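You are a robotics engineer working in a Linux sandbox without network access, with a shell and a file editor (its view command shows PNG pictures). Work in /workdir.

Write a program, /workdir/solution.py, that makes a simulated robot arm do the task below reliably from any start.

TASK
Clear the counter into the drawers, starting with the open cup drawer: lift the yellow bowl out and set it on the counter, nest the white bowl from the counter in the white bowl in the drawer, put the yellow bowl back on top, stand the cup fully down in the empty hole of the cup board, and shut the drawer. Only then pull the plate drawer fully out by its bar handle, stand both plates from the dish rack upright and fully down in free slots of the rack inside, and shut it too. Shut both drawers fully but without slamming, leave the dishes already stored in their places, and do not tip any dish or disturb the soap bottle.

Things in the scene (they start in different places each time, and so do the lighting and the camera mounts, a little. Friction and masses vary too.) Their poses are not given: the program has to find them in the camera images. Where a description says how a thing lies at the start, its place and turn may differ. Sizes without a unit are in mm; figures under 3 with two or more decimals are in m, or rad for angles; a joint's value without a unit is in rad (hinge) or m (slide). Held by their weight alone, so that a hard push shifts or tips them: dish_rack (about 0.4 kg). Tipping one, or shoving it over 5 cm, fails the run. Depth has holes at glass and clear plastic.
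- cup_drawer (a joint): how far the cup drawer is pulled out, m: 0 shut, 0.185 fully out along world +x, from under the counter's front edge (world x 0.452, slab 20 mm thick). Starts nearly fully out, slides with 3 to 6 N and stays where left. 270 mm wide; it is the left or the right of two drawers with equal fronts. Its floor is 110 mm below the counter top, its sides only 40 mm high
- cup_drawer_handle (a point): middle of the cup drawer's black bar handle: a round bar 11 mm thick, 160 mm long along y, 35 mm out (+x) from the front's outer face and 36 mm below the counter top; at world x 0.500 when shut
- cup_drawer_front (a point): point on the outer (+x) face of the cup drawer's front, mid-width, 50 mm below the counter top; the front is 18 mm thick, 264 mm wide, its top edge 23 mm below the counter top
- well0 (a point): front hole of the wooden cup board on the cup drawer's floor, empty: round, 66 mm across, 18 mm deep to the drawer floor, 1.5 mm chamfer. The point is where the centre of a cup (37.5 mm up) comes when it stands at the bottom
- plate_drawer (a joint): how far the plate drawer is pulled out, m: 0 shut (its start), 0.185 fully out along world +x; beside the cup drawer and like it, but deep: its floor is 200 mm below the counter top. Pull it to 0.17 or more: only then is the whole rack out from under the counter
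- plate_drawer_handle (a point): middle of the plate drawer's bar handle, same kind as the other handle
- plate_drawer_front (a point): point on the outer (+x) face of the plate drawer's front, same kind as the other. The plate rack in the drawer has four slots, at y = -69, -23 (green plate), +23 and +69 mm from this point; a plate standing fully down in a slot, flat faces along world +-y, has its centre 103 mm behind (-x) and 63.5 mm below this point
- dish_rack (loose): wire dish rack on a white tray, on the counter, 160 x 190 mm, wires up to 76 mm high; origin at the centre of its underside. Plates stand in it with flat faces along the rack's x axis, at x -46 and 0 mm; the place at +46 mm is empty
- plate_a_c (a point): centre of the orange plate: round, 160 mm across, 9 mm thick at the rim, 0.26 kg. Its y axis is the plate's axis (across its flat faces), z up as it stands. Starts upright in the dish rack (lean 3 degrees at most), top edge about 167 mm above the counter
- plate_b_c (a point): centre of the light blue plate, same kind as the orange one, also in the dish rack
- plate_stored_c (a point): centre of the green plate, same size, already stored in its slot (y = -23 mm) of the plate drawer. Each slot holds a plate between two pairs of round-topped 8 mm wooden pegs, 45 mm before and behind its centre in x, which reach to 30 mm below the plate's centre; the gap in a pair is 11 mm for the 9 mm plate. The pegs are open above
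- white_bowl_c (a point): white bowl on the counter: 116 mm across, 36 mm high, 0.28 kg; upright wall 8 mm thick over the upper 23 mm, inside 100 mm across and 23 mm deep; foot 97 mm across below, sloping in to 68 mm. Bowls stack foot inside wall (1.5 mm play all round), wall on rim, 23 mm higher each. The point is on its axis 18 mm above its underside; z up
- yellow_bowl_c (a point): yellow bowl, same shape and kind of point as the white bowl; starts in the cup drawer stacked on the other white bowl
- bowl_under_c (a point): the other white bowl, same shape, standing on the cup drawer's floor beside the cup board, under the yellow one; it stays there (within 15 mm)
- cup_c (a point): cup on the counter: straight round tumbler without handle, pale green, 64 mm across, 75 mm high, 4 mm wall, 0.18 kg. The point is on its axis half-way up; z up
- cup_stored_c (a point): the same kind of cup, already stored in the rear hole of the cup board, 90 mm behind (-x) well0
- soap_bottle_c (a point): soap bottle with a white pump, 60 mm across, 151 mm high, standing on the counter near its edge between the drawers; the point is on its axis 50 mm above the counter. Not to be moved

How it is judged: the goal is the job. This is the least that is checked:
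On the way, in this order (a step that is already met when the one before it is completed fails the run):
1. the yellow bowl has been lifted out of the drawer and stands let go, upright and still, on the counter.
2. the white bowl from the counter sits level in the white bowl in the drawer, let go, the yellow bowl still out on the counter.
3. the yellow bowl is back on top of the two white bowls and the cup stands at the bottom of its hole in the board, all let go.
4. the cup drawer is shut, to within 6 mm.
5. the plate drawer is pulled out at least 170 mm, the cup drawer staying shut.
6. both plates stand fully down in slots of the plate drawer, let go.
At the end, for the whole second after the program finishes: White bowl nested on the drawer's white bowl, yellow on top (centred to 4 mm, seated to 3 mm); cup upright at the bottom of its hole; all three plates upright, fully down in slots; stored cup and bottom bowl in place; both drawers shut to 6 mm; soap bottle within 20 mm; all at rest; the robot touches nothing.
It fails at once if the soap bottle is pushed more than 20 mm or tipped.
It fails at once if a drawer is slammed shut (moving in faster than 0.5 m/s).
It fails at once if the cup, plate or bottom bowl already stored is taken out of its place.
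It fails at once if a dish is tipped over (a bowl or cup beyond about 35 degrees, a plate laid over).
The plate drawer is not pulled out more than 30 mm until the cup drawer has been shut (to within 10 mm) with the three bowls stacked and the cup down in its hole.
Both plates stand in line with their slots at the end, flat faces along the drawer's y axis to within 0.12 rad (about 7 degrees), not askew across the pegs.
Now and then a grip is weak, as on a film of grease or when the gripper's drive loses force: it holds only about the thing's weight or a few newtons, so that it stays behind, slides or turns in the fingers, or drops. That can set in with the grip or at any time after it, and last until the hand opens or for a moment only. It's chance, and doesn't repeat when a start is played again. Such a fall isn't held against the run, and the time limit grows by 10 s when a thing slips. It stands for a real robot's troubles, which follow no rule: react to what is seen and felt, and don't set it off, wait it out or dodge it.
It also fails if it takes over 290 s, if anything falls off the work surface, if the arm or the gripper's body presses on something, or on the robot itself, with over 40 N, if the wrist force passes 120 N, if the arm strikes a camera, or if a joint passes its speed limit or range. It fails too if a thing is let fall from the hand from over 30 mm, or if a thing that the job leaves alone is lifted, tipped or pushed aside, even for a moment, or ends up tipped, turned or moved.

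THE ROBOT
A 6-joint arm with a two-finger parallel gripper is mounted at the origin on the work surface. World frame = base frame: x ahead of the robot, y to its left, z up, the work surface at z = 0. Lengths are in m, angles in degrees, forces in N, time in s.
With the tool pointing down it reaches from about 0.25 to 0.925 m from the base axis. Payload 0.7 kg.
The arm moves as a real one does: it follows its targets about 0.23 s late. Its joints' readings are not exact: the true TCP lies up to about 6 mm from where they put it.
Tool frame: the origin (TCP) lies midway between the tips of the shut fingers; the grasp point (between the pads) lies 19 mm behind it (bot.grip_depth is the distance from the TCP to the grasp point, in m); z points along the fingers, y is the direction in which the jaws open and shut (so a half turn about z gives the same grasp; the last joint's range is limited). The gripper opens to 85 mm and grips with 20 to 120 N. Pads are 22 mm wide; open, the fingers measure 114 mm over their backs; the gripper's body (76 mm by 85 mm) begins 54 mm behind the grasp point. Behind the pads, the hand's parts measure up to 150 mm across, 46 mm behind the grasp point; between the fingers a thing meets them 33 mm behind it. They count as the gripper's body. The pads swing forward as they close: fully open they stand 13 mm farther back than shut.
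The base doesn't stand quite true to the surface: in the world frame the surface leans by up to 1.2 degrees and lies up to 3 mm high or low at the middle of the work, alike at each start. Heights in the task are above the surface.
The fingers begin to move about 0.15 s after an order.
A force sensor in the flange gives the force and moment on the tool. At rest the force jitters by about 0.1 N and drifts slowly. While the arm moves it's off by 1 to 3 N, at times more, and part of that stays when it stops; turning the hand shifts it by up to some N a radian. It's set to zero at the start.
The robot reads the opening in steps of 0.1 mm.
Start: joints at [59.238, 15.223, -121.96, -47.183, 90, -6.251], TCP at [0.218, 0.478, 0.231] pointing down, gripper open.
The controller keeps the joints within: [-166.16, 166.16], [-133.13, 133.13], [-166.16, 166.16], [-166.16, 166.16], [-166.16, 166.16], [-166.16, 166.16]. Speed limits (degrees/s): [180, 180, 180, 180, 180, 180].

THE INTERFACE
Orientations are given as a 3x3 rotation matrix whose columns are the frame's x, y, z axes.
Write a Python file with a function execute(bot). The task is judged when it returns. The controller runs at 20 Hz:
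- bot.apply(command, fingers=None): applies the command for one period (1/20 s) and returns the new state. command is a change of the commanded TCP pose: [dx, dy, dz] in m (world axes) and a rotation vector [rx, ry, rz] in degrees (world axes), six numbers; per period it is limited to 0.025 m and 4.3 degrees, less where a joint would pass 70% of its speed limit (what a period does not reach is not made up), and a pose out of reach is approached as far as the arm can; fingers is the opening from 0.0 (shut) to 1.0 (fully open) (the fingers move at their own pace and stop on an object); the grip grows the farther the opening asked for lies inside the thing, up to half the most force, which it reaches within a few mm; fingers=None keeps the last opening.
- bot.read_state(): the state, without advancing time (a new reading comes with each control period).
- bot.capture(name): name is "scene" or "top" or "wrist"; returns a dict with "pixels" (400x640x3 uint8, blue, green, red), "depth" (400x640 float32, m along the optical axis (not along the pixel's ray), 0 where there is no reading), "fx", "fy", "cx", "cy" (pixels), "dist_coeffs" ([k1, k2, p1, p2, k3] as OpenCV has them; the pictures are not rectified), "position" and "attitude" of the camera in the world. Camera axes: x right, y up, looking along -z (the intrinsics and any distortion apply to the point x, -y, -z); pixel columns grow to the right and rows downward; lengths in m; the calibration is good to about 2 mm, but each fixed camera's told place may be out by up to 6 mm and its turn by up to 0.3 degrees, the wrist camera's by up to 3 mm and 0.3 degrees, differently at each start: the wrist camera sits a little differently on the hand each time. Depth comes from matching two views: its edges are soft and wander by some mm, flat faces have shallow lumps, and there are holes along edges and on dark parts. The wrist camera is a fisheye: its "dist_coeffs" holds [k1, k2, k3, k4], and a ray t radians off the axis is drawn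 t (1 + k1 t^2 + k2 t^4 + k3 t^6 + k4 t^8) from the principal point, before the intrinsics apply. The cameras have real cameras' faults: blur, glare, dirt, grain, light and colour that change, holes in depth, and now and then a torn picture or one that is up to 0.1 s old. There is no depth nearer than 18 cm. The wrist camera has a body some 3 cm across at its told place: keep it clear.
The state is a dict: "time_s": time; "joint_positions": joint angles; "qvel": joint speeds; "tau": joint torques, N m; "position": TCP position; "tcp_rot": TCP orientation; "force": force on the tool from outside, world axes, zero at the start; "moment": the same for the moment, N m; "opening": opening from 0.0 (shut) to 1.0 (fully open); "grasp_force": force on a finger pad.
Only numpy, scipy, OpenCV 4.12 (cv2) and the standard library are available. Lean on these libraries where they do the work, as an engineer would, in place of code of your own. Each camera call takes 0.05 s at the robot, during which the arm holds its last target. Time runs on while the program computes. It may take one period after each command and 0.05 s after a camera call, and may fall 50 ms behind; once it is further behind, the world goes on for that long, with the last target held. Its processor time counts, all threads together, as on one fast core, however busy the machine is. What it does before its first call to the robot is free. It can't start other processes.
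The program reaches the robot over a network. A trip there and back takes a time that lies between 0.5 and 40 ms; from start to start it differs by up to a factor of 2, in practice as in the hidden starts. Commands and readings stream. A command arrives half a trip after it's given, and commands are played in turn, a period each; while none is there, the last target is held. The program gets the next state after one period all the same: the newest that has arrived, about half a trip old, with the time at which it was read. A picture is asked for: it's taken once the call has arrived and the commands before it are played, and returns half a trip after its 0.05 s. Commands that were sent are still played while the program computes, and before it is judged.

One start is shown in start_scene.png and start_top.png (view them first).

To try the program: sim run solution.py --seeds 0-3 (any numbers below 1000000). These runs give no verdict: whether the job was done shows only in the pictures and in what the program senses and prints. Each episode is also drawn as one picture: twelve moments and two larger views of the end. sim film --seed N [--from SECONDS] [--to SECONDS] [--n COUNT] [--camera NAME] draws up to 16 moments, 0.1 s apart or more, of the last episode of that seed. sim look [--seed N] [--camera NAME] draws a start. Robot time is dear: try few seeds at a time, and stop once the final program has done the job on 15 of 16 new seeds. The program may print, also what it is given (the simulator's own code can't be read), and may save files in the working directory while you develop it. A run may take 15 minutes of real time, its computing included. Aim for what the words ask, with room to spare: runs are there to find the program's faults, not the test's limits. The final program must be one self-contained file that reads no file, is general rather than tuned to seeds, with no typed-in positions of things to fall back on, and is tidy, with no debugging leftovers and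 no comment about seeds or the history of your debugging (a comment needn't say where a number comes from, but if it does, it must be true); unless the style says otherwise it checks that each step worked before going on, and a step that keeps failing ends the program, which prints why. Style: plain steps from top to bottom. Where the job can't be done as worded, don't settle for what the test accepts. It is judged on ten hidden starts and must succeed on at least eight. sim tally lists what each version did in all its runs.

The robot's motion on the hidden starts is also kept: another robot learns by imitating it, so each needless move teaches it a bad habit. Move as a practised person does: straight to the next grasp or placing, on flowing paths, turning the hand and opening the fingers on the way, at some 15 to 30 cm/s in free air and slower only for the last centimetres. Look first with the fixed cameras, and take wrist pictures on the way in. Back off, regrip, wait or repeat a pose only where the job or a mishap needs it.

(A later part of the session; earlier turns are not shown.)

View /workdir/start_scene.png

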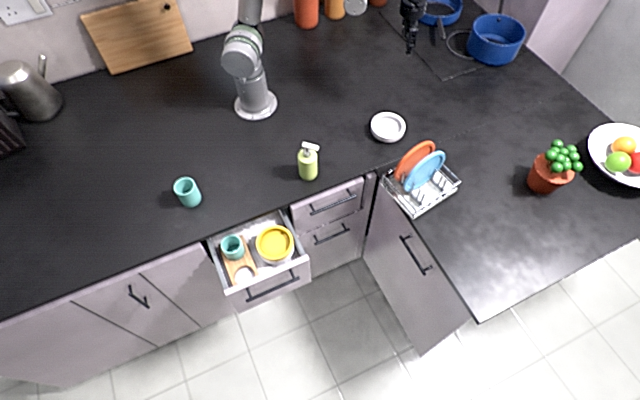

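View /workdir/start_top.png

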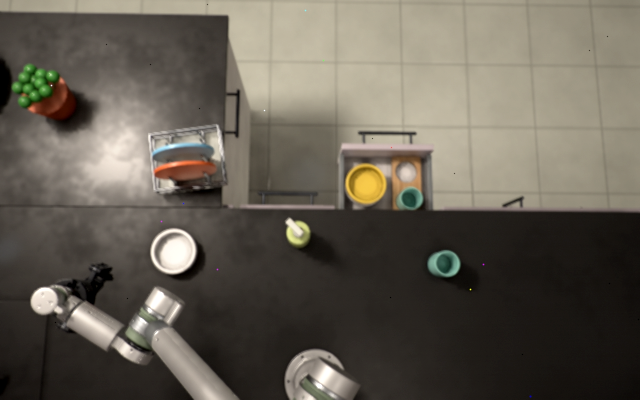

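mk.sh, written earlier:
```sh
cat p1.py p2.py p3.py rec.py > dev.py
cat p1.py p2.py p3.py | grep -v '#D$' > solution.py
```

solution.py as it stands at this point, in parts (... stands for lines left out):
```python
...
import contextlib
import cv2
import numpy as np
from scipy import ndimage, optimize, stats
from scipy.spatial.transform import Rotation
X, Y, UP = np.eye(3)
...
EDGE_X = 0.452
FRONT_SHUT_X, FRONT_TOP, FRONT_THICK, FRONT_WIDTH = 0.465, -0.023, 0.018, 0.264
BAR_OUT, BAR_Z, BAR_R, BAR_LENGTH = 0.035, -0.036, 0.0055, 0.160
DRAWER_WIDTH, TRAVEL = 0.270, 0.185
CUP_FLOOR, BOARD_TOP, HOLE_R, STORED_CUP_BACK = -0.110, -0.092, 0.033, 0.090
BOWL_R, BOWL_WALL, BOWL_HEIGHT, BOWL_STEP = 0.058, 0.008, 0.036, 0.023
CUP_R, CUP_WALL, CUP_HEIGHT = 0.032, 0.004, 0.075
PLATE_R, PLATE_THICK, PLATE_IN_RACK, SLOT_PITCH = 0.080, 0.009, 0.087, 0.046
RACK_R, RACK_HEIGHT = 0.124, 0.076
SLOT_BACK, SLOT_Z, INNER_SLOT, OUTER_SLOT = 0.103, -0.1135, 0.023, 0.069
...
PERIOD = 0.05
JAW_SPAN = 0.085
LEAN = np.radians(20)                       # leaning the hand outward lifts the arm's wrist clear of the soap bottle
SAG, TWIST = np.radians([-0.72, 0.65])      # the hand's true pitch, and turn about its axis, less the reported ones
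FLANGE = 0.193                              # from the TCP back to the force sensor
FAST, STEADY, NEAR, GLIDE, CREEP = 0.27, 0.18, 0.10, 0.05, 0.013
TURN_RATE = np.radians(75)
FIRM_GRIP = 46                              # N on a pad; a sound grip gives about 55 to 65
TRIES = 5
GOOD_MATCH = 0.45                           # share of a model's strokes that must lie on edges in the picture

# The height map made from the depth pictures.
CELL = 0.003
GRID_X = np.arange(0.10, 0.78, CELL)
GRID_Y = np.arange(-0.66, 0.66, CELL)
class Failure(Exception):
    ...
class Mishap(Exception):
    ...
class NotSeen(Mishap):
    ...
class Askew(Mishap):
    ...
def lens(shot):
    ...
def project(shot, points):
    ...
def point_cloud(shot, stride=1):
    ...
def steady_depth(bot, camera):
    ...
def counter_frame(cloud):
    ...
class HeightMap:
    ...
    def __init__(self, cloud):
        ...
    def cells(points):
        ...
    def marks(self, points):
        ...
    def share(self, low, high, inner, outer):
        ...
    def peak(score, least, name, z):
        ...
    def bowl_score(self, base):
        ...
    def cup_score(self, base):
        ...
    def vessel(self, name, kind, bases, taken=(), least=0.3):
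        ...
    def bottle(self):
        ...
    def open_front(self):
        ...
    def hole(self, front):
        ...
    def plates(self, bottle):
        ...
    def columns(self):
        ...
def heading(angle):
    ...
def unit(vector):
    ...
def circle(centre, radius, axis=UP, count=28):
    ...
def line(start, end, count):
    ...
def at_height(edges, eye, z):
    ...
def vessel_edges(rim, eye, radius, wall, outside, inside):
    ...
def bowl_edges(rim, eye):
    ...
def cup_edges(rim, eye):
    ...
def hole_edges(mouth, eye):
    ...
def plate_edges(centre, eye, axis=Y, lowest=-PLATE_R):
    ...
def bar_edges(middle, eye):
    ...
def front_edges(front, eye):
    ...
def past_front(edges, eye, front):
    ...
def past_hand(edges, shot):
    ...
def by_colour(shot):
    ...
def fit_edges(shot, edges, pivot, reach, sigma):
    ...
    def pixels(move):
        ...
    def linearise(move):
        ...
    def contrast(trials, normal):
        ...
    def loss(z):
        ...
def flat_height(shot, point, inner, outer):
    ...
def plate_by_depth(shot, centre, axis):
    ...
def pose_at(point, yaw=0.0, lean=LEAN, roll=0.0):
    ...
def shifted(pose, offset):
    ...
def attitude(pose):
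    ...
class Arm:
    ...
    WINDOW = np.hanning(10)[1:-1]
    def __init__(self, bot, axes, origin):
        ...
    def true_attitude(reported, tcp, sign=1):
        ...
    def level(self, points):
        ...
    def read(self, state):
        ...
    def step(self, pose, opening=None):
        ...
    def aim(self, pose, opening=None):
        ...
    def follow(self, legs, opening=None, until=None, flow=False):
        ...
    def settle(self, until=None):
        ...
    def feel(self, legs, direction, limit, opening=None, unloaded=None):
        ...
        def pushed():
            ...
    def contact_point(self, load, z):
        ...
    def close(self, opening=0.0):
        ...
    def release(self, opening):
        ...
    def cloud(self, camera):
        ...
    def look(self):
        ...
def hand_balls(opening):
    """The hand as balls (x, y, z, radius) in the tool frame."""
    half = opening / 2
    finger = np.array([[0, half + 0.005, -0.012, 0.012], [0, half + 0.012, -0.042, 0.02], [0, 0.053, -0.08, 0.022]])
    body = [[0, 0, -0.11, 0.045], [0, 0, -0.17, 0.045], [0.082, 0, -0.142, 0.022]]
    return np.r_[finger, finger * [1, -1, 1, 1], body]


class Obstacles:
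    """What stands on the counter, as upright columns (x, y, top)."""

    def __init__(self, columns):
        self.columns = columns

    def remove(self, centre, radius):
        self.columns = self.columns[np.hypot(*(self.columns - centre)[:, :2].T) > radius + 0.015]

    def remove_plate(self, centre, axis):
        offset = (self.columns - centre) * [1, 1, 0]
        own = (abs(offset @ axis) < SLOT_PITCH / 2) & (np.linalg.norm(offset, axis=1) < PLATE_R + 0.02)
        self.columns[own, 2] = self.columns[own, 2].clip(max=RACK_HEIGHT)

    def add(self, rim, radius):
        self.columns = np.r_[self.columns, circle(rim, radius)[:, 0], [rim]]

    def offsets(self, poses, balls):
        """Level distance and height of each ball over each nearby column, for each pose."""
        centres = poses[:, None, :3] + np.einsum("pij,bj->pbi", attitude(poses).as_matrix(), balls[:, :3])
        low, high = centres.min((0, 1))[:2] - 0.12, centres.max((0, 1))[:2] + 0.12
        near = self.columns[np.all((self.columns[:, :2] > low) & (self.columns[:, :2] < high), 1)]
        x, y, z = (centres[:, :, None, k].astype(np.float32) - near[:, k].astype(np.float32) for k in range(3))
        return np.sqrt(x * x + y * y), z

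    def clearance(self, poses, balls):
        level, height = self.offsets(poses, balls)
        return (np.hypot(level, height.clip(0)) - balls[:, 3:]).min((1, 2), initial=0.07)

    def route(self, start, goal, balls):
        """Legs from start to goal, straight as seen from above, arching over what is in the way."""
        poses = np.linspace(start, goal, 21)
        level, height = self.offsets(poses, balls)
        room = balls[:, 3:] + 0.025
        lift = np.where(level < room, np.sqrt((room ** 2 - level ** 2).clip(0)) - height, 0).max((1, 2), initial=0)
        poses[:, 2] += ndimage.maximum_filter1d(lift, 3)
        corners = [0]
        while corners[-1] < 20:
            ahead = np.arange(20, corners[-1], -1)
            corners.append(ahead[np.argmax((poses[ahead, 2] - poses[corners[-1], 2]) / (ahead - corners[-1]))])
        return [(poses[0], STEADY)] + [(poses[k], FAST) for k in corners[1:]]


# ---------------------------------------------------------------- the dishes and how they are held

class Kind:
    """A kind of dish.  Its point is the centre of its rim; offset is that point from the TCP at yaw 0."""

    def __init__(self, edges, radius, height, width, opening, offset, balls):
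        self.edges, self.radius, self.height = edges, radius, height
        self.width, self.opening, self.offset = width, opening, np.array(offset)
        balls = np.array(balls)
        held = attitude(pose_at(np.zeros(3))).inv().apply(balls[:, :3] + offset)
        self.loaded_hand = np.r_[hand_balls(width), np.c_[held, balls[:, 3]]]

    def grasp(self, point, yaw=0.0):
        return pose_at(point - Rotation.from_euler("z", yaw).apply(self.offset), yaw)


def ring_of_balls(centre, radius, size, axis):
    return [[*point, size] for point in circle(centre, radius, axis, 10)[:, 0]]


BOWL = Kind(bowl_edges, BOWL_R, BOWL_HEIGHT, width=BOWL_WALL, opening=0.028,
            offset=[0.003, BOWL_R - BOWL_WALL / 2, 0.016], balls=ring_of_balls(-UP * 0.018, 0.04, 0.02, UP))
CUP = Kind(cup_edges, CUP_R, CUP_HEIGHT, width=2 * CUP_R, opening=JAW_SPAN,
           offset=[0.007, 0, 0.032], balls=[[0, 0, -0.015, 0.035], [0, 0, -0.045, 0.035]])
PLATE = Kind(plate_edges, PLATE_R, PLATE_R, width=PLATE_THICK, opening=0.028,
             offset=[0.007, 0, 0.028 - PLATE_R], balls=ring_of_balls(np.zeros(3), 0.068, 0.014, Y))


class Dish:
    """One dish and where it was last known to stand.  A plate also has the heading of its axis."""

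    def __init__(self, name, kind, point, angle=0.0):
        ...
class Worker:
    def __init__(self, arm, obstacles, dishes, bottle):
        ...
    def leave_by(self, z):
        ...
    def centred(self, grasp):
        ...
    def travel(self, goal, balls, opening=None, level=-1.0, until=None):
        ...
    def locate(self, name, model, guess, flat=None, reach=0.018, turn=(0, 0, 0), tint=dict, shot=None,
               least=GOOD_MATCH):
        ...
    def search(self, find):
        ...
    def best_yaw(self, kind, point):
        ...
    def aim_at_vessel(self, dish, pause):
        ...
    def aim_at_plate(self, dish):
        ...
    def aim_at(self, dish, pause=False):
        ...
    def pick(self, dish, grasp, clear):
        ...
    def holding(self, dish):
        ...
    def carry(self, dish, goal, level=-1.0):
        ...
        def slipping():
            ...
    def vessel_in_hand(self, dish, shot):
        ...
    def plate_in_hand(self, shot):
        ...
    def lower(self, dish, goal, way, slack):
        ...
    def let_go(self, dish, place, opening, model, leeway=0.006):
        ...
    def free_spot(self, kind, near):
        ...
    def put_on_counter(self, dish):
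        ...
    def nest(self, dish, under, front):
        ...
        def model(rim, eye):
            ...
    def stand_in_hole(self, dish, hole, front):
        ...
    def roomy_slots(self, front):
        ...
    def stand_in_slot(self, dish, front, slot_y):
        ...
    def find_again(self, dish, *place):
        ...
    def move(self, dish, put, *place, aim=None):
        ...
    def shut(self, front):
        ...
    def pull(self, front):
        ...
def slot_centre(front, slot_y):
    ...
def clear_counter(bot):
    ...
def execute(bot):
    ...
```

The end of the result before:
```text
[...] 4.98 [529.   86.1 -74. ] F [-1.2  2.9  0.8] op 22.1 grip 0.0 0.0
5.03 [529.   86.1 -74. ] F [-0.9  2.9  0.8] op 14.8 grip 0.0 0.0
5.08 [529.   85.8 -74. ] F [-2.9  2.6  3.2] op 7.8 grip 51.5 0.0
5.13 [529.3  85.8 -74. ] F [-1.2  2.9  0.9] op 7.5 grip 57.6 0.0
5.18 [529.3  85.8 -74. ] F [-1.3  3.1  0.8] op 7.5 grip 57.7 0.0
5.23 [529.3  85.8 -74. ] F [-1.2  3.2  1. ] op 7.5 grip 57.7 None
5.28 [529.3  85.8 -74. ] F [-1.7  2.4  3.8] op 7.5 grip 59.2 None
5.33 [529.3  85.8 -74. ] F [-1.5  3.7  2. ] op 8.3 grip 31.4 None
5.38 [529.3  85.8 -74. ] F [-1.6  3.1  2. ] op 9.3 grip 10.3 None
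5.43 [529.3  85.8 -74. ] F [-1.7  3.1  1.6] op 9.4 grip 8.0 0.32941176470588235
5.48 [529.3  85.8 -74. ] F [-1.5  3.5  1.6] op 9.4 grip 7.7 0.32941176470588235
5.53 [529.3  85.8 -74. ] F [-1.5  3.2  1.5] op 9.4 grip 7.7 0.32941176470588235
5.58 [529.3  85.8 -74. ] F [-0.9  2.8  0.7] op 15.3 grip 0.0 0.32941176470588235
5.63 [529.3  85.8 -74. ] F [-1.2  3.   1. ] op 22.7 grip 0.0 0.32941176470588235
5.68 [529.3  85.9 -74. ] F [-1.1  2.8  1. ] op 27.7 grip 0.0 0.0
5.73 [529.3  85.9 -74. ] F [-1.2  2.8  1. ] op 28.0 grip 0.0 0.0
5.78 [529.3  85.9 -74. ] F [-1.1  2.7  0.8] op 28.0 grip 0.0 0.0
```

```bash
cd /workdir; python3 - <<'E'
def sub(f,a,b):
    s=open(f).read(); assert s.count(a)==1,(a,s.count(a)); open(f,'w').write(s.replace(a,b))
sub('p1.py',"FIRM_GRIP = 46                              # N on a pad; a sound grip gives about 55 to 65\n","")
sub('p3.py','''    """A kind of dish.  Its point is the centre of its rim; offset is that point from the TCP at yaw 0."""

    def __init__(self, edges, radius, height, width, opening, offset, balls):
        self.edges, self.radius, self.height = edges, radius, height
        self.width, self.opening, self.offset = width, opening, np.array(offset)
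''','''    """A kind of dish.  Its point is the centre of its rim; offset is that point from the TCP at yaw 0.

    firm is the force on a pad, in N, below which a grip on it counts as giving way.
    """

    def __init__(self, edges, radius, height, width, opening, firm, offset, balls):
        self.edges, self.radius, self.height = edges, radius, height
        self.width, self.opening, self.firm, self.offset = width, opening, firm, np.array(offset)
''')
sub('p3.py',"width=BOWL_WALL, opening=0.028,","width=BOWL_WALL, opening=0.028, firm=44,")
sub('p3.py',"opening=JAW_SPAN,","opening=JAW_SPAN, firm=25,")
sub('p3.py',"width=PLATE_THICK, opening=0.028,","width=PLATE_THICK, opening=0.028, firm=30,")
s=open('p3.py').read().replace('FIRM_GRIP','kind.firm');open('p3.py','w').write(s)
E
sh mk.sh; awk 'length>120{print FILENAME": "FNR": "length}' solution.py; grep -n FIRM solution.py; python3 - <<'E'
import ast,re,collections
s=open('/workdir/solution.py').read();t=ast.parse(s)
names={n.name for n in ast.walk(t) if isinstance(n,(ast.FunctionDef,ast.ClassDef))}|{n.id for n in ast.walk(t) if isinstance(n,ast.Name)}|{n.attr for n in ast.walk(t) if isinstance(n,ast.Attribute) and isinstance(n.ctx,ast.Store)}
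print([n for n in names if len(re.findall(r'\b'+n+r'\b',s))<2 and n not in dir(__builtins__)])
E
sed -n '/^class Worker/,$p' solution.py
```

```text
['execute']
class Worker:
    def __init__(self, arm, obstacles, dishes, bottle):
        self.arm, self.obstacles, self.dishes, self.bottle = arm, obstacles, dishes, bottle
        self.way_out = arm.pose     # the pose at which the hand is clear of what it last worked on
        self.grasp = arm.pose       # the hand's pose when the dish being moved last stood on something
        self.aside = []             # how far beside the jaws' middle the wrist camera has shown held things

    def leave_by(self, z):
        pose = self.arm.aims[-1]
        self.way_out = shifted(pose, UP * max(z - pose[2], 0))

    def centred(self, grasp):
        """The grasp, corrected for the wrist camera sitting a little to one side."""
        return shifted(grasp, -heading(grasp[3] + np.pi / 2) * np.median(self.aside or [0]))

    def travel(self, goal, balls, opening=None, level=-1.0, until=None):
        """Go to the goal, coming in no lower than level.  The end is a gentle descent, fit for a picture."""
        over = shifted(goal, UP * max(level - goal[2], 0.025))
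        legs = [(self.way_out, STEADY), *self.obstacles.route(self.way_out, over, balls), (over, STEADY),
                (shifted(goal, UP * 0.025), STEADY), (goal, GLIDE)]
        self.way_out = over
        return self.arm.follow(legs, opening, until, flow=True)

    def locate(self, name, model, guess, flat=None, reach=0.018, turn=(0, 0, 0), tint=dict, shot=None,
               least=GOOD_MATCH):
        """Refine a place with the wrist camera.

        flat is a level face near it, as (height over the place, inner and outer radius): its depth gives the height.
        """
        for _ in range(3):
            shot = shot or self.arm.look()
            level = flat and flat_height(shot, guess + UP * flat[0], *flat[1:])
            point = guess if level is None else np.r_[guess[:2], level - flat[0]]
            edges = past_hand(model(point, shot["position"]), shot)
            sigma = [reach / 2, reach / 2, 0.004 if flat and level is None else 0.0007, *turn]
            point, rotation, match = fit_edges(tint(shot), edges, point, (reach, reach, 0), sigma)
            if match > least:
                if not np.allclose(self.arm.aims[0], self.arm.pose):    # a late picture on the way down reads too low
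                    point[2] = max(point[2], guess[2] - 0.003)
                return point, rotation
            self.arm.settle()
            shot = None
        raise NotSeen(f"the wrist camera does not find the {name}")

    def search(self, find):
        """Rise for a view, and look with each camera in turn for something that is not where it was."""
        self.way_out = shifted(self.way_out, UP * max(0.2 - self.way_out[2], 0))
        self.arm.follow([(self.way_out, STEADY)])
        self.arm.settle()
        for camera in ("wrist", "top", "scene"):
            cloud = self.arm.cloud(camera)
            counter = cloud[(cloud[:, 0] < EDGE_X - 0.02) & (abs(cloud[:, 2]) < 0.02), 2]
            level = np.median(counter) if len(counter) > 100 else 0.0
            try:
                return find(HeightMap(cloud - UP * level)) + UP * self.bottle[2]
            except Failure as error:
                failure = error
        raise failure

    # ---- picking up

    def best_yaw(self, kind, point):
        """The heading for a grasp on the counter that leaves the hand room and needs the least turning."""
        yaws = np.arctan2(point[1], point[0]) + np.radians(np.arange(-100, 101, 5))
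        poses = np.array([kind.grasp(point, yaw) for yaw in yaws])
        room = self.obstacles.clearance(poses, hand_balls(kind.opening))
        cost = abs(yaws) + 200 * (0.025 - room).clip(0) + 10 * (np.hypot(poses[:, 0], poses[:, 1]) < 0.27)
        return yaws[cost.argmin()]

    def aim_at_vessel(self, dish, pause):
        """Go over a bowl or cup and look.  Returns the grasp, and the height at which the dish will be clear."""
        kind, in_drawer = dish.kind, dish.point[2] < 0.02
        self.obstacles.remove(dish.point, kind.radius)
        yaw = 0.0 if in_drawer else self.best_yaw(kind, dish.point)
        self.travel(shifted(kind.grasp(dish.point, yaw), UP * 0.08), hand_balls(kind.opening), kind.opening, 0.04)
        if pause:
            self.arm.settle()
        flat = (-BOWL_STEP, 0, 0.04) if kind is BOWL else (-CUP_HEIGHT, 0.04, 0.12)
        dish.point, _ = self.locate(dish.name, kind.edges, dish.point, flat, 0.021, (0.01, 0.01, 0))
        return kind.grasp(dish.point, yaw), kind.height - kind.offset[2] + 0.04

    def aim_at_plate(self, dish):
        """Go over a plate and look.  Returns the grasp, and the height at which the plate will be clear."""
        hover = shifted(PLATE.grasp(dish.point, dish.angle + np.pi / 2), UP * 0.085)
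        self.travel(hover, hand_balls(PLATE.opening), PLATE.opening, 0.05)
        axis, shot = heading(dish.angle), self.arm.look()
        found = plate_by_depth(shot, dish.point, axis)
        if found is None:
            centre, turn = self.locate(dish.name, lambda point, eye: plate_edges(point, eye, axis, -0.03), dish.point,
                                       reach=0.012, turn=(0, 0, 0.03), tint=by_colour, shot=shot)
            found = centre, turn.as_rotvec()[2]
        dish.point, dish.angle = found[0], dish.angle + found[1]
        self.obstacles.remove_plate(dish.point, heading(dish.angle))
        grasp = PLATE.grasp(dish.point, dish.angle + np.pi / 2)
        return grasp, max(grasp[2] + 0.11, 0.18)

    def aim_at(self, dish, pause=False):
        return self.aim_at_plate(dish) if dish.kind is PLATE else self.aim_at_vessel(dish, pause)

    def pick(self, dish, grasp, clear):
        arm, kind = self.arm, dish.kind
        self.grasp = grasp = self.centred(grasp)
        if arm.feel([(shifted(grasp, UP * 0.04), STEADY), (grasp, NEAR)], -UP, 8) is not None:
            raise Mishap(f"the fingers struck the {dish.name}")
        for _ in range(3):
            arm.close()
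            if self.holding(dish) and arm.grip > kind.firm:
                if not arm.follow([(shifted(grasp, UP * 0.012), GLIDE)], until=lambda: arm.grip < kind.firm, flow=True):
                    return self.leave_by(clear)
                arm.follow([(grasp, GLIDE)], flow=True)
            print(f"Trying again: the grip on the {dish.name} is weak")
            arm.release(kind.opening)
        raise Mishap(f"the fingers get no firm hold of the {dish.name}")

    # ---- carrying and setting down

    def holding(self, dish):
        return abs(self.arm.opening - dish.kind.width) < 0.004 and self.arm.grip > 0.5

    def carry(self, dish, goal, level=-1.0):
        """Carry a dish to the goal, and take a picture as it arrives."""
        arm, kind = self.arm, dish.kind
        grips = [arm.grip]

        def slipping():
            grips.append(arm.grip)
            still_over_its_place = np.hypot(*(arm.pose - self.grasp)[:2]) < 0.002
            return arm.opening < kind.width - 0.004 or (still_over_its_place and max(grips[-2:]) < kind.firm)

        if self.travel(goal, kind.loaded_hand, level=level, until=slipping):
            if self.holding(dish):      # put it back, to be gripped afresh
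                if arm.pose[2] > self.grasp[2] + 0.012:
                    arm.feel([(shifted(self.grasp, UP * 0.008), GLIDE)], -UP, 4)
                arm.release(kind.opening)
            raise Mishap(f"the grip on the {dish.name} gave way")
        if kind is CUP:     # the hole leaves the cup only a millimetre of play
            arm.settle()
        if not self.holding(dish):
            raise Mishap(f"the {dish.name} slipped out of the fingers")
        return arm.look()

    def vessel_in_hand(self, dish, shot):
        """A bowl's or the cup's rim from the TCP, and its turn, as the picture shows it held at yaw 0."""
        kind = dish.kind
        usual = shot["tcp"] + kind.offset
        fits = []
        for slid in (0, 0.009, 0.018):
            guess = usual - UP * slid
            edges = past_hand(kind.edges(guess, shot["position"]), shot)
            fits.append(fit_edges(shot, edges, guess, (0.006, 0.0045, 0.0045), [0.005, 0.005, 0.005, 0.03, 0.03, 0]))
            if fits[-1][2] > 0.6:
                break
        point, turn, match = max(fits, key=lambda fit: fit[2])
        if match < GOOD_MATCH or turn.magnitude() > np.radians(3.5):
            raise Askew(f"the {dish.name} has shifted in the fingers")
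        self.aside.append(point[1] - usual[1])
        return point - shot["tcp"], turn

    def plate_in_hand(self, shot):
        """The same for a plate.  Seen edge-on, and kept true by the pads, it only needs its sideways place."""
        usual = shot["tcp"] + PLATE.offset + Y * np.median(self.aside or [0])
        edges = past_hand(plate_edges(usual, shot["position"], lowest=0.0), shot)
        point, turn, match = fit_edges(by_colour(shot), edges, usual, (0, 0.0015, 0), [0, 0.001, 0, 0.005, 0, 0.005])
        return (point - shot["tcp"], turn) if match > GOOD_MATCH else (usual - shot["tcp"], Rotation.identity())

    def lower(self, dish, goal, way, slack):
        """Lower a dish until it rests within slack of the goal; where it catches, ease it aside.

        way is a list of (offset from the goal, speed); the rest is done creeping.
        """
        arm, kind = self.arm, dish.kind
        legs = []
        for limit in (4.5, 7, 9, 9):
            legs += [(shifted(goal, offset), speed) for offset, speed in way]
            push = arm.feel(legs + [(shifted(goal, -UP * 0.018), CREEP)], -UP, limit)
            short = arm.tcp[2] - goal[2]
            if push is None or short < slack or not self.holding(dish):
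                return
            if kind is not PLATE:
                foot = arm.tcp + kind.offset - UP * kind.height
                aside = 0.0015 * unit(foot - arm.contact_point(push, foot[2]))
            elif short < 0.06:      # on the pegs
                aside = 0.0015 * Y * np.sign(push[0, 1])
            else:                   # on the counter's edge or the drawer's front
                aside = 0.005 * X * np.sign(push[0, 0])
            goal, lifted = shifted(goal, aside), shifted(arm.pose, UP * 0.004)
            way = [(offset, min(speed, GLIDE)) for offset, speed in way if offset[2] < short]
            legs = [(lifted, 2 * CREEP), (shifted(lifted, aside), CREEP / 2)]
        raise Mishap(f"the {dish.name} does not go down")

    def let_go(self, dish, place, opening, model, leeway=0.006):
        """Open the fingers, and see that the dish stands upright within leeway of its place."""
        arm = self.arm
        arm.release(opening)
        dish.point, self.grasp = place, arm.pose
        reach, sigma = np.full(3, 0.75 * leeway), [leeway / 2] * 3 + [0.03, 0.03, 0]
        if dish.kind is PLATE:
            reach, sigma = Y * leeway, [0, leeway / 2, 0, 0.03, 0, 0.02]
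        for _ in range(3):
            shot = arm.look()
            point, turn, match = fit_edges(shot, past_hand(model(place, shot["position"]), shot), place, reach, sigma)
            if match > GOOD_MATCH and abs(point - place).max() < leeway and turn.magnitude() < np.radians(5):
                return self.leave_by(max(arm.tcp[2] + 0.05, 0.03))
            arm.settle()
        raise Mishap(f"the {dish.name} does not stand as it should")

    def free_spot(self, kind, near):
        """A place on the counter, near and not across the bottle, with room for a bowl or cup and the hand."""
        spots = np.array([[x, y, self.bottle[2] + kind.height] for x in np.arange(0.25, EDGE_X - 0.07, 0.02)
                          for y in np.arange(-0.45, 0.45, 0.02) if np.hypot(x, y - kind.offset[1]) > 0.28])
        across = (spots[:, 1] - self.bottle[1]) * (near[1] - self.bottle[1]) < 0
        spots = spots[np.argsort(np.linalg.norm(spots - near, axis=1) + 0.15 * across)]
        for batch in np.array_split(spots, 20):
            room = self.obstacles.clearance(np.array([kind.grasp(spot) for spot in batch]), kind.loaded_hand)
            if room.max() > 0.03:
                return batch[np.argmax(room > 0.03)]
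        raise Failure("there is no free place on the counter")

    def put_on_counter(self, dish):
        kind = dish.kind
        spot = self.free_spot(kind, self.arm.tcp + kind.offset)
        shot = self.carry(dish, shifted(kind.grasp(spot), UP * 0.045))
        try:
            offset, slow = self.vessel_in_hand(dish, shot)[0], 0.009
        except Askew:       # it will level itself on the counter, but may touch early
            offset, slow = kind.offset, 0.03
        goal = pose_at(spot - offset)
        self.lower(dish, goal, [(UP * slow, NEAR)], 0.05)
        self.obstacles.add(spot, kind.radius)
        self.let_go(dish, spot, kind.opening, kind.edges, 0.012)

    def nest(self, dish, under, front):
        shot = self.carry(dish, shifted(BOWL.grasp(under.point), UP * 0.115), 0.05)
        offset, _ = self.vessel_in_hand(dish, shot)
        held = shot["tcp"] + offset

        def model(rim, eye):
            edges = past_front(bowl_edges(rim, eye), eye, front)
            return edges[np.hypot(*(at_height(edges, eye, held[2] - BOWL_STEP) - held)[:, :2].T) > BOWL_R + 0.004]

        with contextlib.suppress(NotSeen):      # white on white shows faintly; if not at all, it is where it was left
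            under.point, _ = self.locate(under.name, model, under.point, (-BOWL_STEP, 0, 0.04), 0.0045,
                                         shot=shot, least=0.3)
        place = under.point + UP * BOWL_STEP
        goal = pose_at(place - offset - X * 0.001)      # the arm gives outward when it presses down
        self.lower(dish, goal, [(UP * 0.04, STEADY), (UP * 0.008, NEAR)], 0.005)
        self.let_go(dish, place, BOWL.opening, bowl_edges)

    def stand_in_hole(self, dish, hole, front):
        shot = self.carry(dish, pose_at(np.r_[hole[:2] - [0.055, 0], 0.055]))
        offset, turn = self.vessel_in_hand(dish, shot)
        depth = BOARD_TOP - CUP_FLOOR
        hole, _ = self.locate("hole", lambda mouth, eye: past_front(hole_edges(mouth, eye), eye, front), hole,
                              (-depth, 0, 0.026), 0.015, tint=by_colour, shot=shot)
        goal = pose_at(hole - UP * depth - offset + turn.apply(UP * CUP_HEIGHT))
        self.lower(dish, goal, [(UP * 0.105, STEADY), (UP * (depth + 0.006), NEAR)], 0.006)
        self.let_go(dish, hole + UP * (CUP_HEIGHT - depth), 0.08,
                    lambda rim, eye: past_front(cup_edges(rim, eye), eye, front), 0.008)

    def roomy_slots(self, front):
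        """The free inner slot, and the outer slot beside it unless the other leaves the hand more room."""
        poses = np.array([PLATE.grasp(slot_centre(front, y)) for y in (OUTER_SLOT, -OUTER_SLOT)])
        near, far = self.obstacles.clearance(poses, hand_balls(PLATE.opening))
        return INNER_SLOT, OUTER_SLOT if near >= min(far, 0.015) else -OUTER_SLOT

    def stand_in_slot(self, dish, front, slot_y):
        hover = shifted(PLATE.grasp(slot_centre(front, slot_y)), [-0.005, 0, 0.165])
        shot = self.carry(dish, hover, hover[2] + 0.065)
        offset, tilt = self.plate_in_hand(shot)
        front[:], turn = self.locate("drawer front", front_edges, front, (0, 0.01, 0.12), turn=(0, 0, 0.02), shot=shot)
        place = front + turn.apply(slot_centre(front, slot_y) - front)
        twist = (turn * tilt.inv()).as_rotvec()[2]
        sway = tilt.apply(-UP * 0.06) * Y
        goal = pose_at(place - Rotation.from_euler("z", twist).apply(offset) - sway, twist)
        midway = X * ((EDGE_X + front[0] - FRONT_THICK) / 2 - place[0])     # between the counter and the front
        way = [(midway + UP * 0.135, NEAR), (midway + UP * 0.075, STEADY), (UP * 0.05, NEAR), (UP * 0.008, 0.03)]
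        self.lower(dish, goal, way, 0.022)
        dish.angle = twist - np.pi / 2
        self.let_go(dish, place, PLATE.opening, lambda centre, eye: past_front(plate_edges(centre, eye), eye, front))

    # ---- moving a dish, whatever happens on the way

    def find_again(self, dish, *place):
        if dish.kind is PLATE:      # it can only be gripped again where it stands upright: in the rack or in its slot
            slot = slot_centre(*place)
            if np.hypot(*(self.arm.tcp - slot)[:2]) < 0.05:
                dish.point, dish.angle = slot, -np.pi / 2
            return
        taken = [(*other.point, RACK_R if other.kind is PLATE else other.kind.radius) for other in self.dishes
                 if other is not dish and other.kind in (dish.kind, PLATE)]
        in_drawer = [CUP_FLOOR, BOARD_TOP] if dish.kind is CUP else CUP_FLOOR + BOWL_STEP * np.array([1, 1.5, 2, 2.5])
        bases = [0.0, *in_drawer]
        dish.point = self.search(lambda seen: seen.vessel(dish.name, dish.kind, bases, taken, 0.45))

    def move(self, dish, put, *place, aim=None):
        """Pick up a dish and put it in its place; after a mishap, go on from how things then are."""
        arm, kind = self.arm, dish.kind
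        held = askew = False
        for attempt in range(TRIES):
            try:
                if askew:
                    self.put_on_counter(dish)
                if askew or not held:
                    self.pick(dish, *(aim or self.aim_at(dish, pause=attempt > 0)))
                return put(dish, *place)
            except Mishap as mishap:
                print("Trying again:", mishap)
                held, aim = self.holding(dish), None
                askew = held and isinstance(mishap, Askew)
                self.leave_by(0.17 if held and kind is PLATE else max(dish.point[2] + kind.offset[2] + 0.08, 0.07))
                if not held:
                    arm.release(kind.opening)
                    if isinstance(mishap, NotSeen) or np.hypot(*(arm.tcp - self.grasp[:3])[:2]) > 0.03:
                        self.find_again(dish, *place)
        raise Failure(f"the {dish.name} could not be put in its place")

    # ---- the drawers

    def shut(self, front):
        """Push a drawer home by its bar with the shut fingers."""
        arm = self.arm
        touch = pose_at(front + [BAR_OUT + 0.012, 0, BAR_Z - FRONT_TOP - 0.014])
        home = shifted(touch, X * (FRONT_SHUT_X - front[0]))
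        arm.follow([(self.way_out, STEADY), (shifted(touch, [0.028, 0, 0.075]), FAST),
                    (shifted(touch, X * 0.022), STEADY)], opening=0.0, flow=True)
        legs = [(shifted(touch, X * 0.008), NEAR), (shifted(touch, -X * 0.008), GLIDE),
                (shifted(home, X * 0.01), STEADY)]
        for limit in (12, 20):
            push = arm.feel(legs + [(shifted(home, -X * 0.02), CREEP)], -X, limit)
            is_home = push is not None and abs(arm.tcp[0] - home[0]) < 0.011
            if is_home:
                break
            legs = [(shifted(home, X * 0.01), GLIDE)] if arm.tcp[0] > home[0] else []
        arm.follow([(shifted(arm.pose, X * 0.025), NEAR)], flow=True)
        self.leave_by(0.02)
        if not is_home:
            raise Failure("the drawer does not go home")

    def pull(self, front):
        """Pull the plate drawer out to its stop by the bar.  Returns where its front then is."""
        arm, opening = self.arm, 0.028
        to_bar, to_tcp = np.array([BAR_OUT, 0, BAR_Z - FRONT_TOP]), np.array([-0.003, 0, -0.012])
        for _ in range(TRIES):
            hover = pose_at(front + to_bar + to_tcp + UP * 0.075, np.pi / 2, 0, LEAN)
            self.travel(hover, hand_balls(opening), opening)
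            try:
                bar, _ = self.locate("handle", bar_edges, front + to_bar, (-BAR_Z, 0.055, 0.16), 0.021)
                front, grasp = bar - to_bar, self.centred(np.r_[bar + to_tcp, hover[3:]])
                if arm.feel([(shifted(grasp, UP * 0.04), STEADY), (grasp, NEAR)], -UP, 8) is not None:
                    raise Mishap("the fingers struck the handle")
                unloaded = arm.load
                arm.close(2 * BAR_R - 0.001)
                out = shifted(grasp, X * (FRONT_SHUT_X + TRAVEL - front[0]))
                legs = [(shifted(out, -X * 0.016), STEADY), (shifted(out, X * 0.04), CREEP)]
                push = arm.feel(legs, X, 13, unloaded=unloaded)
                if push is None:
                    raise NotSeen("the handle slipped out of the fingers")
                front[0] = min(front[0] + arm.tcp[0] - grasp[0], FRONT_SHUT_X + TRAVEL)
                if arm.tcp[0] < out[0] - 0.015:
                    raise Mishap("the drawer stuck")
                arm.release(opening)
                self.leave_by(0.02)
                return front
            except Mishap as mishap:
                print("Trying again:", mishap)
                arm.release(opening)
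                self.leave_by(0.03)
                if isinstance(mishap, NotSeen):
                    with contextlib.suppress(Failure):      # a front that does not stand well out is where it was
                        front[0] = self.search(HeightMap.open_front)[0]
        raise Failure("the plate drawer could not be pulled out")


def slot_centre(front, slot_y):
    return front + [-SLOT_BACK, slot_y, SLOT_Z - FRONT_TOP]


# ---------------------------------------------------------------- the job

def clear_counter(bot):
    # Find everything with the top camera.
    cloud = point_cloud(steady_depth(bot, "top"))
    arm = Arm(bot, *counter_frame(cloud))
    seen = HeightMap(arm.level(cloud))
    bottle, cup_front = seen.bottle(), seen.open_front()
    hole = seen.hole(cup_front)
    yellow = Dish("yellow bowl", BOWL, seen.vessel("yellow bowl", BOWL, [CUP_FLOOR + BOWL_STEP]))
    white = Dish("white bowl", BOWL, seen.vessel("white bowl", BOWL, [0.0]))
    bottom = Dish("bottom bowl", BOWL, yellow.point - UP * BOWL_STEP)
    cup = Dish("cup", CUP, seen.vessel("cup", CUP, [0.0]))
    stored_cup = Dish("stored cup", CUP, hole + [-STORED_CUP_BACK, 0, CUP_FLOOR + CUP_HEIGHT - BOARD_TOP])
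    centres, angle = seen.plates(bottle)
    plates = [Dish("plate", PLATE, centre, angle) for centre in centres[::-1]]
    dishes = [white, bottom, cup, stored_cup, *plates]
    worker = Worker(arm, Obstacles(seen.columns()), dishes + [yellow], bottle)

    # The first wrist picture, over the yellow bowl, shows how far the top camera and the arm disagree.
    mapped = yellow.point
    aim = worker.aim_at(yellow, pause=True)
    bias = yellow.point - mapped
    for place in (bottle, cup_front, hole, worker.obstacles.columns, *(dish.point for dish in dishes)):
        place += bias

    # The cup drawer.
    worker.move(yellow, worker.put_on_counter, aim=aim)
    worker.move(white, worker.nest, bottom, cup_front)
    worker.move(yellow, worker.nest, white, cup_front)
    worker.move(cup, worker.stand_in_hole, hole, cup_front)
    worker.shut(cup_front)

    # The plate drawer lies beside it, on the side of the soap bottle.
    beside = np.sign(bottle[1] - cup_front[1]) * (DRAWER_WIDTH + 0.01)
    plate_front = worker.pull(np.array([FRONT_SHUT_X, cup_front[1] + beside, cup_front[2]]))
    for plate, slot_y in zip(plates, worker.roomy_slots(plate_front)):
        worker.move(plate, worker.stand_in_slot, plate_front, slot_y)
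    worker.shut(plate_front)
    arm.follow([(worker.way_out, STEADY)])
    arm.settle()


def execute(bot):
    try:
        clear_counter(bot)
        print("Done.")
    except (Failure, Mishap) as error:
        print("Stopped:", error)
```

```bash
cd /workdir; sim run solution.py --seeds 300-303 > f1.txt; cat f1.txt; sim tally | tail -1
```

```text
seed 300: ran (79.48 s, 0.1 s of it while the program computed)
  peaks (forces smoothed over 0.04 s; joint_speed as a share of its limit): {'wrist_N': 33.05, 'joint_speed': 0.52}
  printed:
    Trying again: the grip on the yellow bowl is weak
    Done.
seed 301: ran (80.26 s, 0.11 s of it while the program computed)
  peaks (forces smoothed over 0.04 s; joint_speed as a share of its limit): {'wrist_N': 37.95, 'joint_speed': 0.52}
  printed:
    Done.
seed 302: ran (79.73 s, 0.15 s of it while the program computed)
  peaks (forces smoothed over 0.04 s; joint_speed as a share of its limit): {'wrist_N': 34.78, 'joint_speed': 0.52}
  printed:
    Done.
seed 303: ran (77.31 s, 0.16 s of it while the program computed)
  peaks (forces smoothed over 0.04 s; joint_speed as a share of its limit): {'wrist_N': 30.02, 'joint_speed': 0.3}
  printed:
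    Done.
seed 300 drawn, picture: /workdir/pics/film_48_300.png
seed 301 drawn, picture: /workdir/pics/film_48_301.png
seed 302 drawn, picture: /workdir/pics/film_48_302.png
seed 303 drawn, picture: /workdir/pics/film_48_303.png
4 run
version 14, solution.py as it stands: 4 runs, on seeds 300-303; peak wrist force 38 N, highest fall 0 mm, largest shift of a thing to be left alone 6 mm
```

```bash
cd /workdir; sim run solution.py --seeds 304-307 > f2.txt; cat f2.txt; sim tally | tail -1
```

```bash
cd /workdir; sim film --seed 301 --from 36 --to 76 --n 12 --camera top; sim film --help | head -20
```

```text
seed 304: ran (77.92 s, 0.22 s of it while the program computed)
  peaks (forces smoothed over 0.04 s; joint_speed as a share of its limit): {'wrist_N': 25.0, 'joint_speed': 0.29}
  printed:
    Done.
seed 305: ran (78.25 s, 0.22 s of it while the program computed)
  peaks (forces smoothed over 0.04 s; joint_speed as a share of its limit): {'wrist_N': 27.74, 'joint_speed': 0.29}
  printed:
    Trying again: the grip on the plate is weak
    Done.
seed 306: ran (75.8 s, 0.16 s of it while the program computed)
  peaks (forces smoothed over 0.04 s; joint_speed as a share of its limit): {'wrist_N': 30.45, 'joint_speed': 0.29}
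  printed:
    Done.
seed 307: ran (81.48 s, 0.28 s of it while the program computed)
  peaks (forces smoothed over 0.04 s; joint_speed as a share of its limit): {'wrist_N': 28.67, 'joint_speed': 0.51}
  printed:
    Trying again: the grip on the yellow bowl is weak
    Trying again: the grip on the cup is weak
    Done.
seed 304 drawn, picture: /workdir/pics/film_52_304.png
seed 305 drawn, picture: /workdir/pics/film_52_305.png
seed 306 drawn, picture: /workdir/pics/film_52_306.png
seed 307 drawn, picture: /workdir/pics/film_52_307.png
4 run
version 14, solution.py as it stands: 8 runs, on seeds 300-307; peak wrist force 38 N, highest fall 0 mm, largest shift of a thing to be left alone 6 mm
```

```text
picture: /workdir/pics/part_0_301.png
usage: sim film [-h] [--seed SEED] [--from START] [--to STOP] [--n N]
                [--camera CAMERA]

options:
  -h, --help       show this help message and exit
  --seed SEED
  --from START
  --to STOP
  --n N
  --camera CAMERA
```

View /workdir/pics/part_0_301.png

```bash
cd /workdir; sim run solution.py --seeds 308-311 > f3.txt; cat f3.txt; sim tally | tail -1
```

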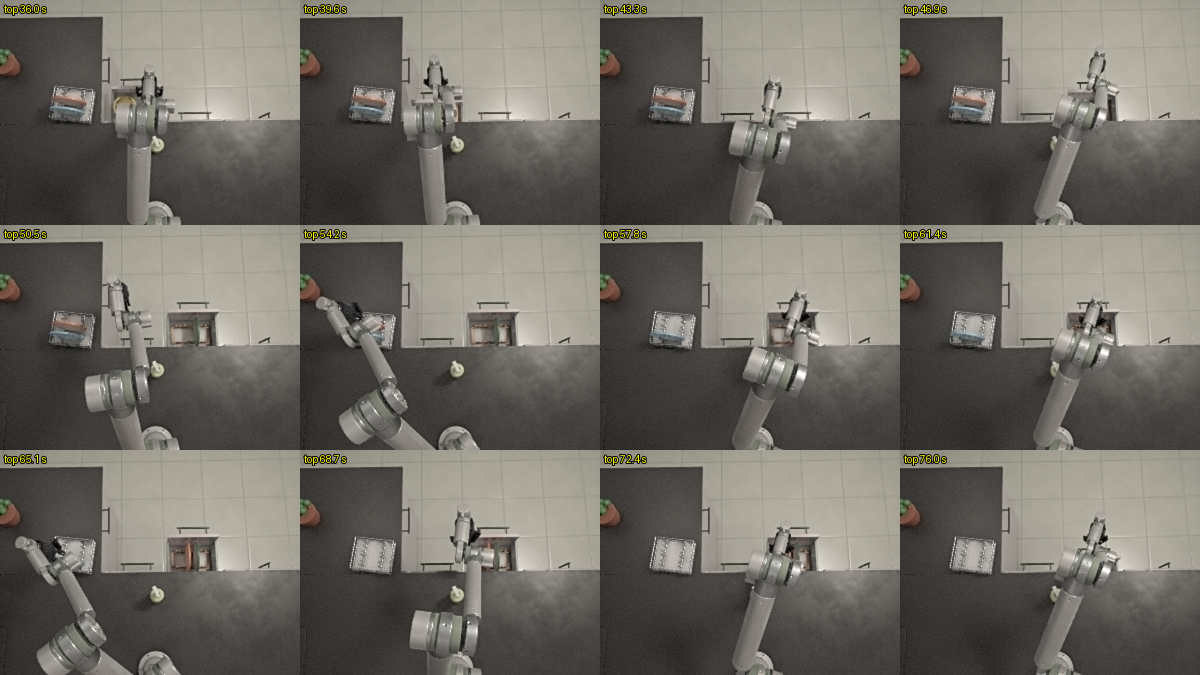

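```text
seed 308: ran (81.82 s, 0.12 s of it while the program computed)
  peaks (forces smoothed over 0.04 s; joint_speed as a share of its limit): {'wrist_N': 32.73, 'joint_speed': 0.52}
  printed:
    Done.
seed 309: ran (80.81 s, 0.12 s of it while the program computed)
  peaks (forces smoothed over 0.04 s; joint_speed as a share of its limit): {'wrist_N': 27.64, 'joint_speed': 0.31}
  printed:
    Trying again: the grip on the white bowl is weak
    Done.
seed 310: ran (80.49 s, 0.21 s of it while the program computed)
  peaks (forces smoothed over 0.04 s; joint_speed as a share of its limit): {'wrist_N': 32.59, 'joint_speed': 0.52}
  printed:
    Trying again: the grip on the plate is weak
    Done.
seed 311: ran (79.72 s, 0.23 s of it while the program computed)
  peaks (forces smoothed over 0.04 s; joint_speed as a share of its limit): {'wrist_N': 33.11, 'joint_speed': 0.52}
  printed:
    Done.
seed 308 drawn, picture: /workdir/pics/film_56_308.png
seed 309 drawn, picture: /workdir/pics/film_56_309.png
seed 310 drawn, picture: /workdir/pics/film_56_310.png
seed 311 drawn, picture: /workdir/pics/film_56_311.png
4 run
version 14, solution.py as it stands: 12 runs, on seeds 300-311; peak wrist force 38 N, highest fall 0 mm, largest shift of a thing to be left alone 6 mm
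```

```bash
cd /workdir; sim run solution.py --seeds 312-315 > f4.txt; cat f4.txt; sim tally | tail -5
```

```text
seed 312: ran (86.97 s, 0.11 s of it while the program computed)
  peaks (forces smoothed over 0.04 s; joint_speed as a share of its limit): {'wrist_N': 32.27, 'joint_speed': 0.32}
  printed:
    Trying again: the white bowl has shifted in the fingers
    Done.
seed 313: ran (81.78 s, 0.17 s of it while the program computed)
  peaks (forces smoothed over 0.04 s; joint_speed as a share of its limit): {'wrist_N': 33.11, 'joint_speed': 0.52}
  printed:
    Done.
seed 314: ran (87.1 s, 0.22 s of it while the program computed)
  peaks (forces smoothed over 0.04 s; joint_speed as a share of its limit): {'wrist_N': 94.38, 'joint_speed': 0.51}
  printed:
    Trying again: the plate does not go down
    Done.
seed 315: ran (77.94 s, 0.1 s of it while the program computed)
  peaks (forces smoothed over 0.04 s; joint_speed as a share of its limit): {'wrist_N': 34.14, 'joint_speed': 0.32}
  printed:
    Done.
seed 312 drawn, picture: /workdir/pics/film_60_312.png
seed 313 drawn, picture: /workdir/pics/film_60_313.png
seed 314 drawn, picture: /workdir/pics/film_60_314.png
seed 315 drawn, picture: /workdir/pics/film_60_315.png
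4 run
version 10, dev2.py: 2 runs, on seeds 2,10; peak wrist force 34 N, highest fall 653 mm, largest shift of a thing to be left alone 15 mm
version 11, dev.py: 3 runs, on seeds 100-102; peak wrist force 34 N, highest fall 0 mm, largest shift of a thing to be left alone 6 mm
version 12, solution.py: 8 runs, on seeds 200-207; peak wrist force 38 N, highest fall 0 mm, largest shift of a thing to be left alone 6 mm
version 13, dev.py: 2 runs, on seeds 203,207; peak wrist force 34 N, highest fall 0 mm, largest shift of a thing to be left alone 6 mm
version 14, solution.py as it stands: 16 runs, on seeds 300-315; peak wrist force 94 N, highest fall 0 mm, largest shift of a thing to be left alone 6 mm
```

```bash
cd /workdir; sim film --seed 314 --from 56 --to 84 --n 16 --camera wrist
```

View /workdir/pics/film_60_314.png

```text
picture: /workdir/pics/part_1_314.png
```

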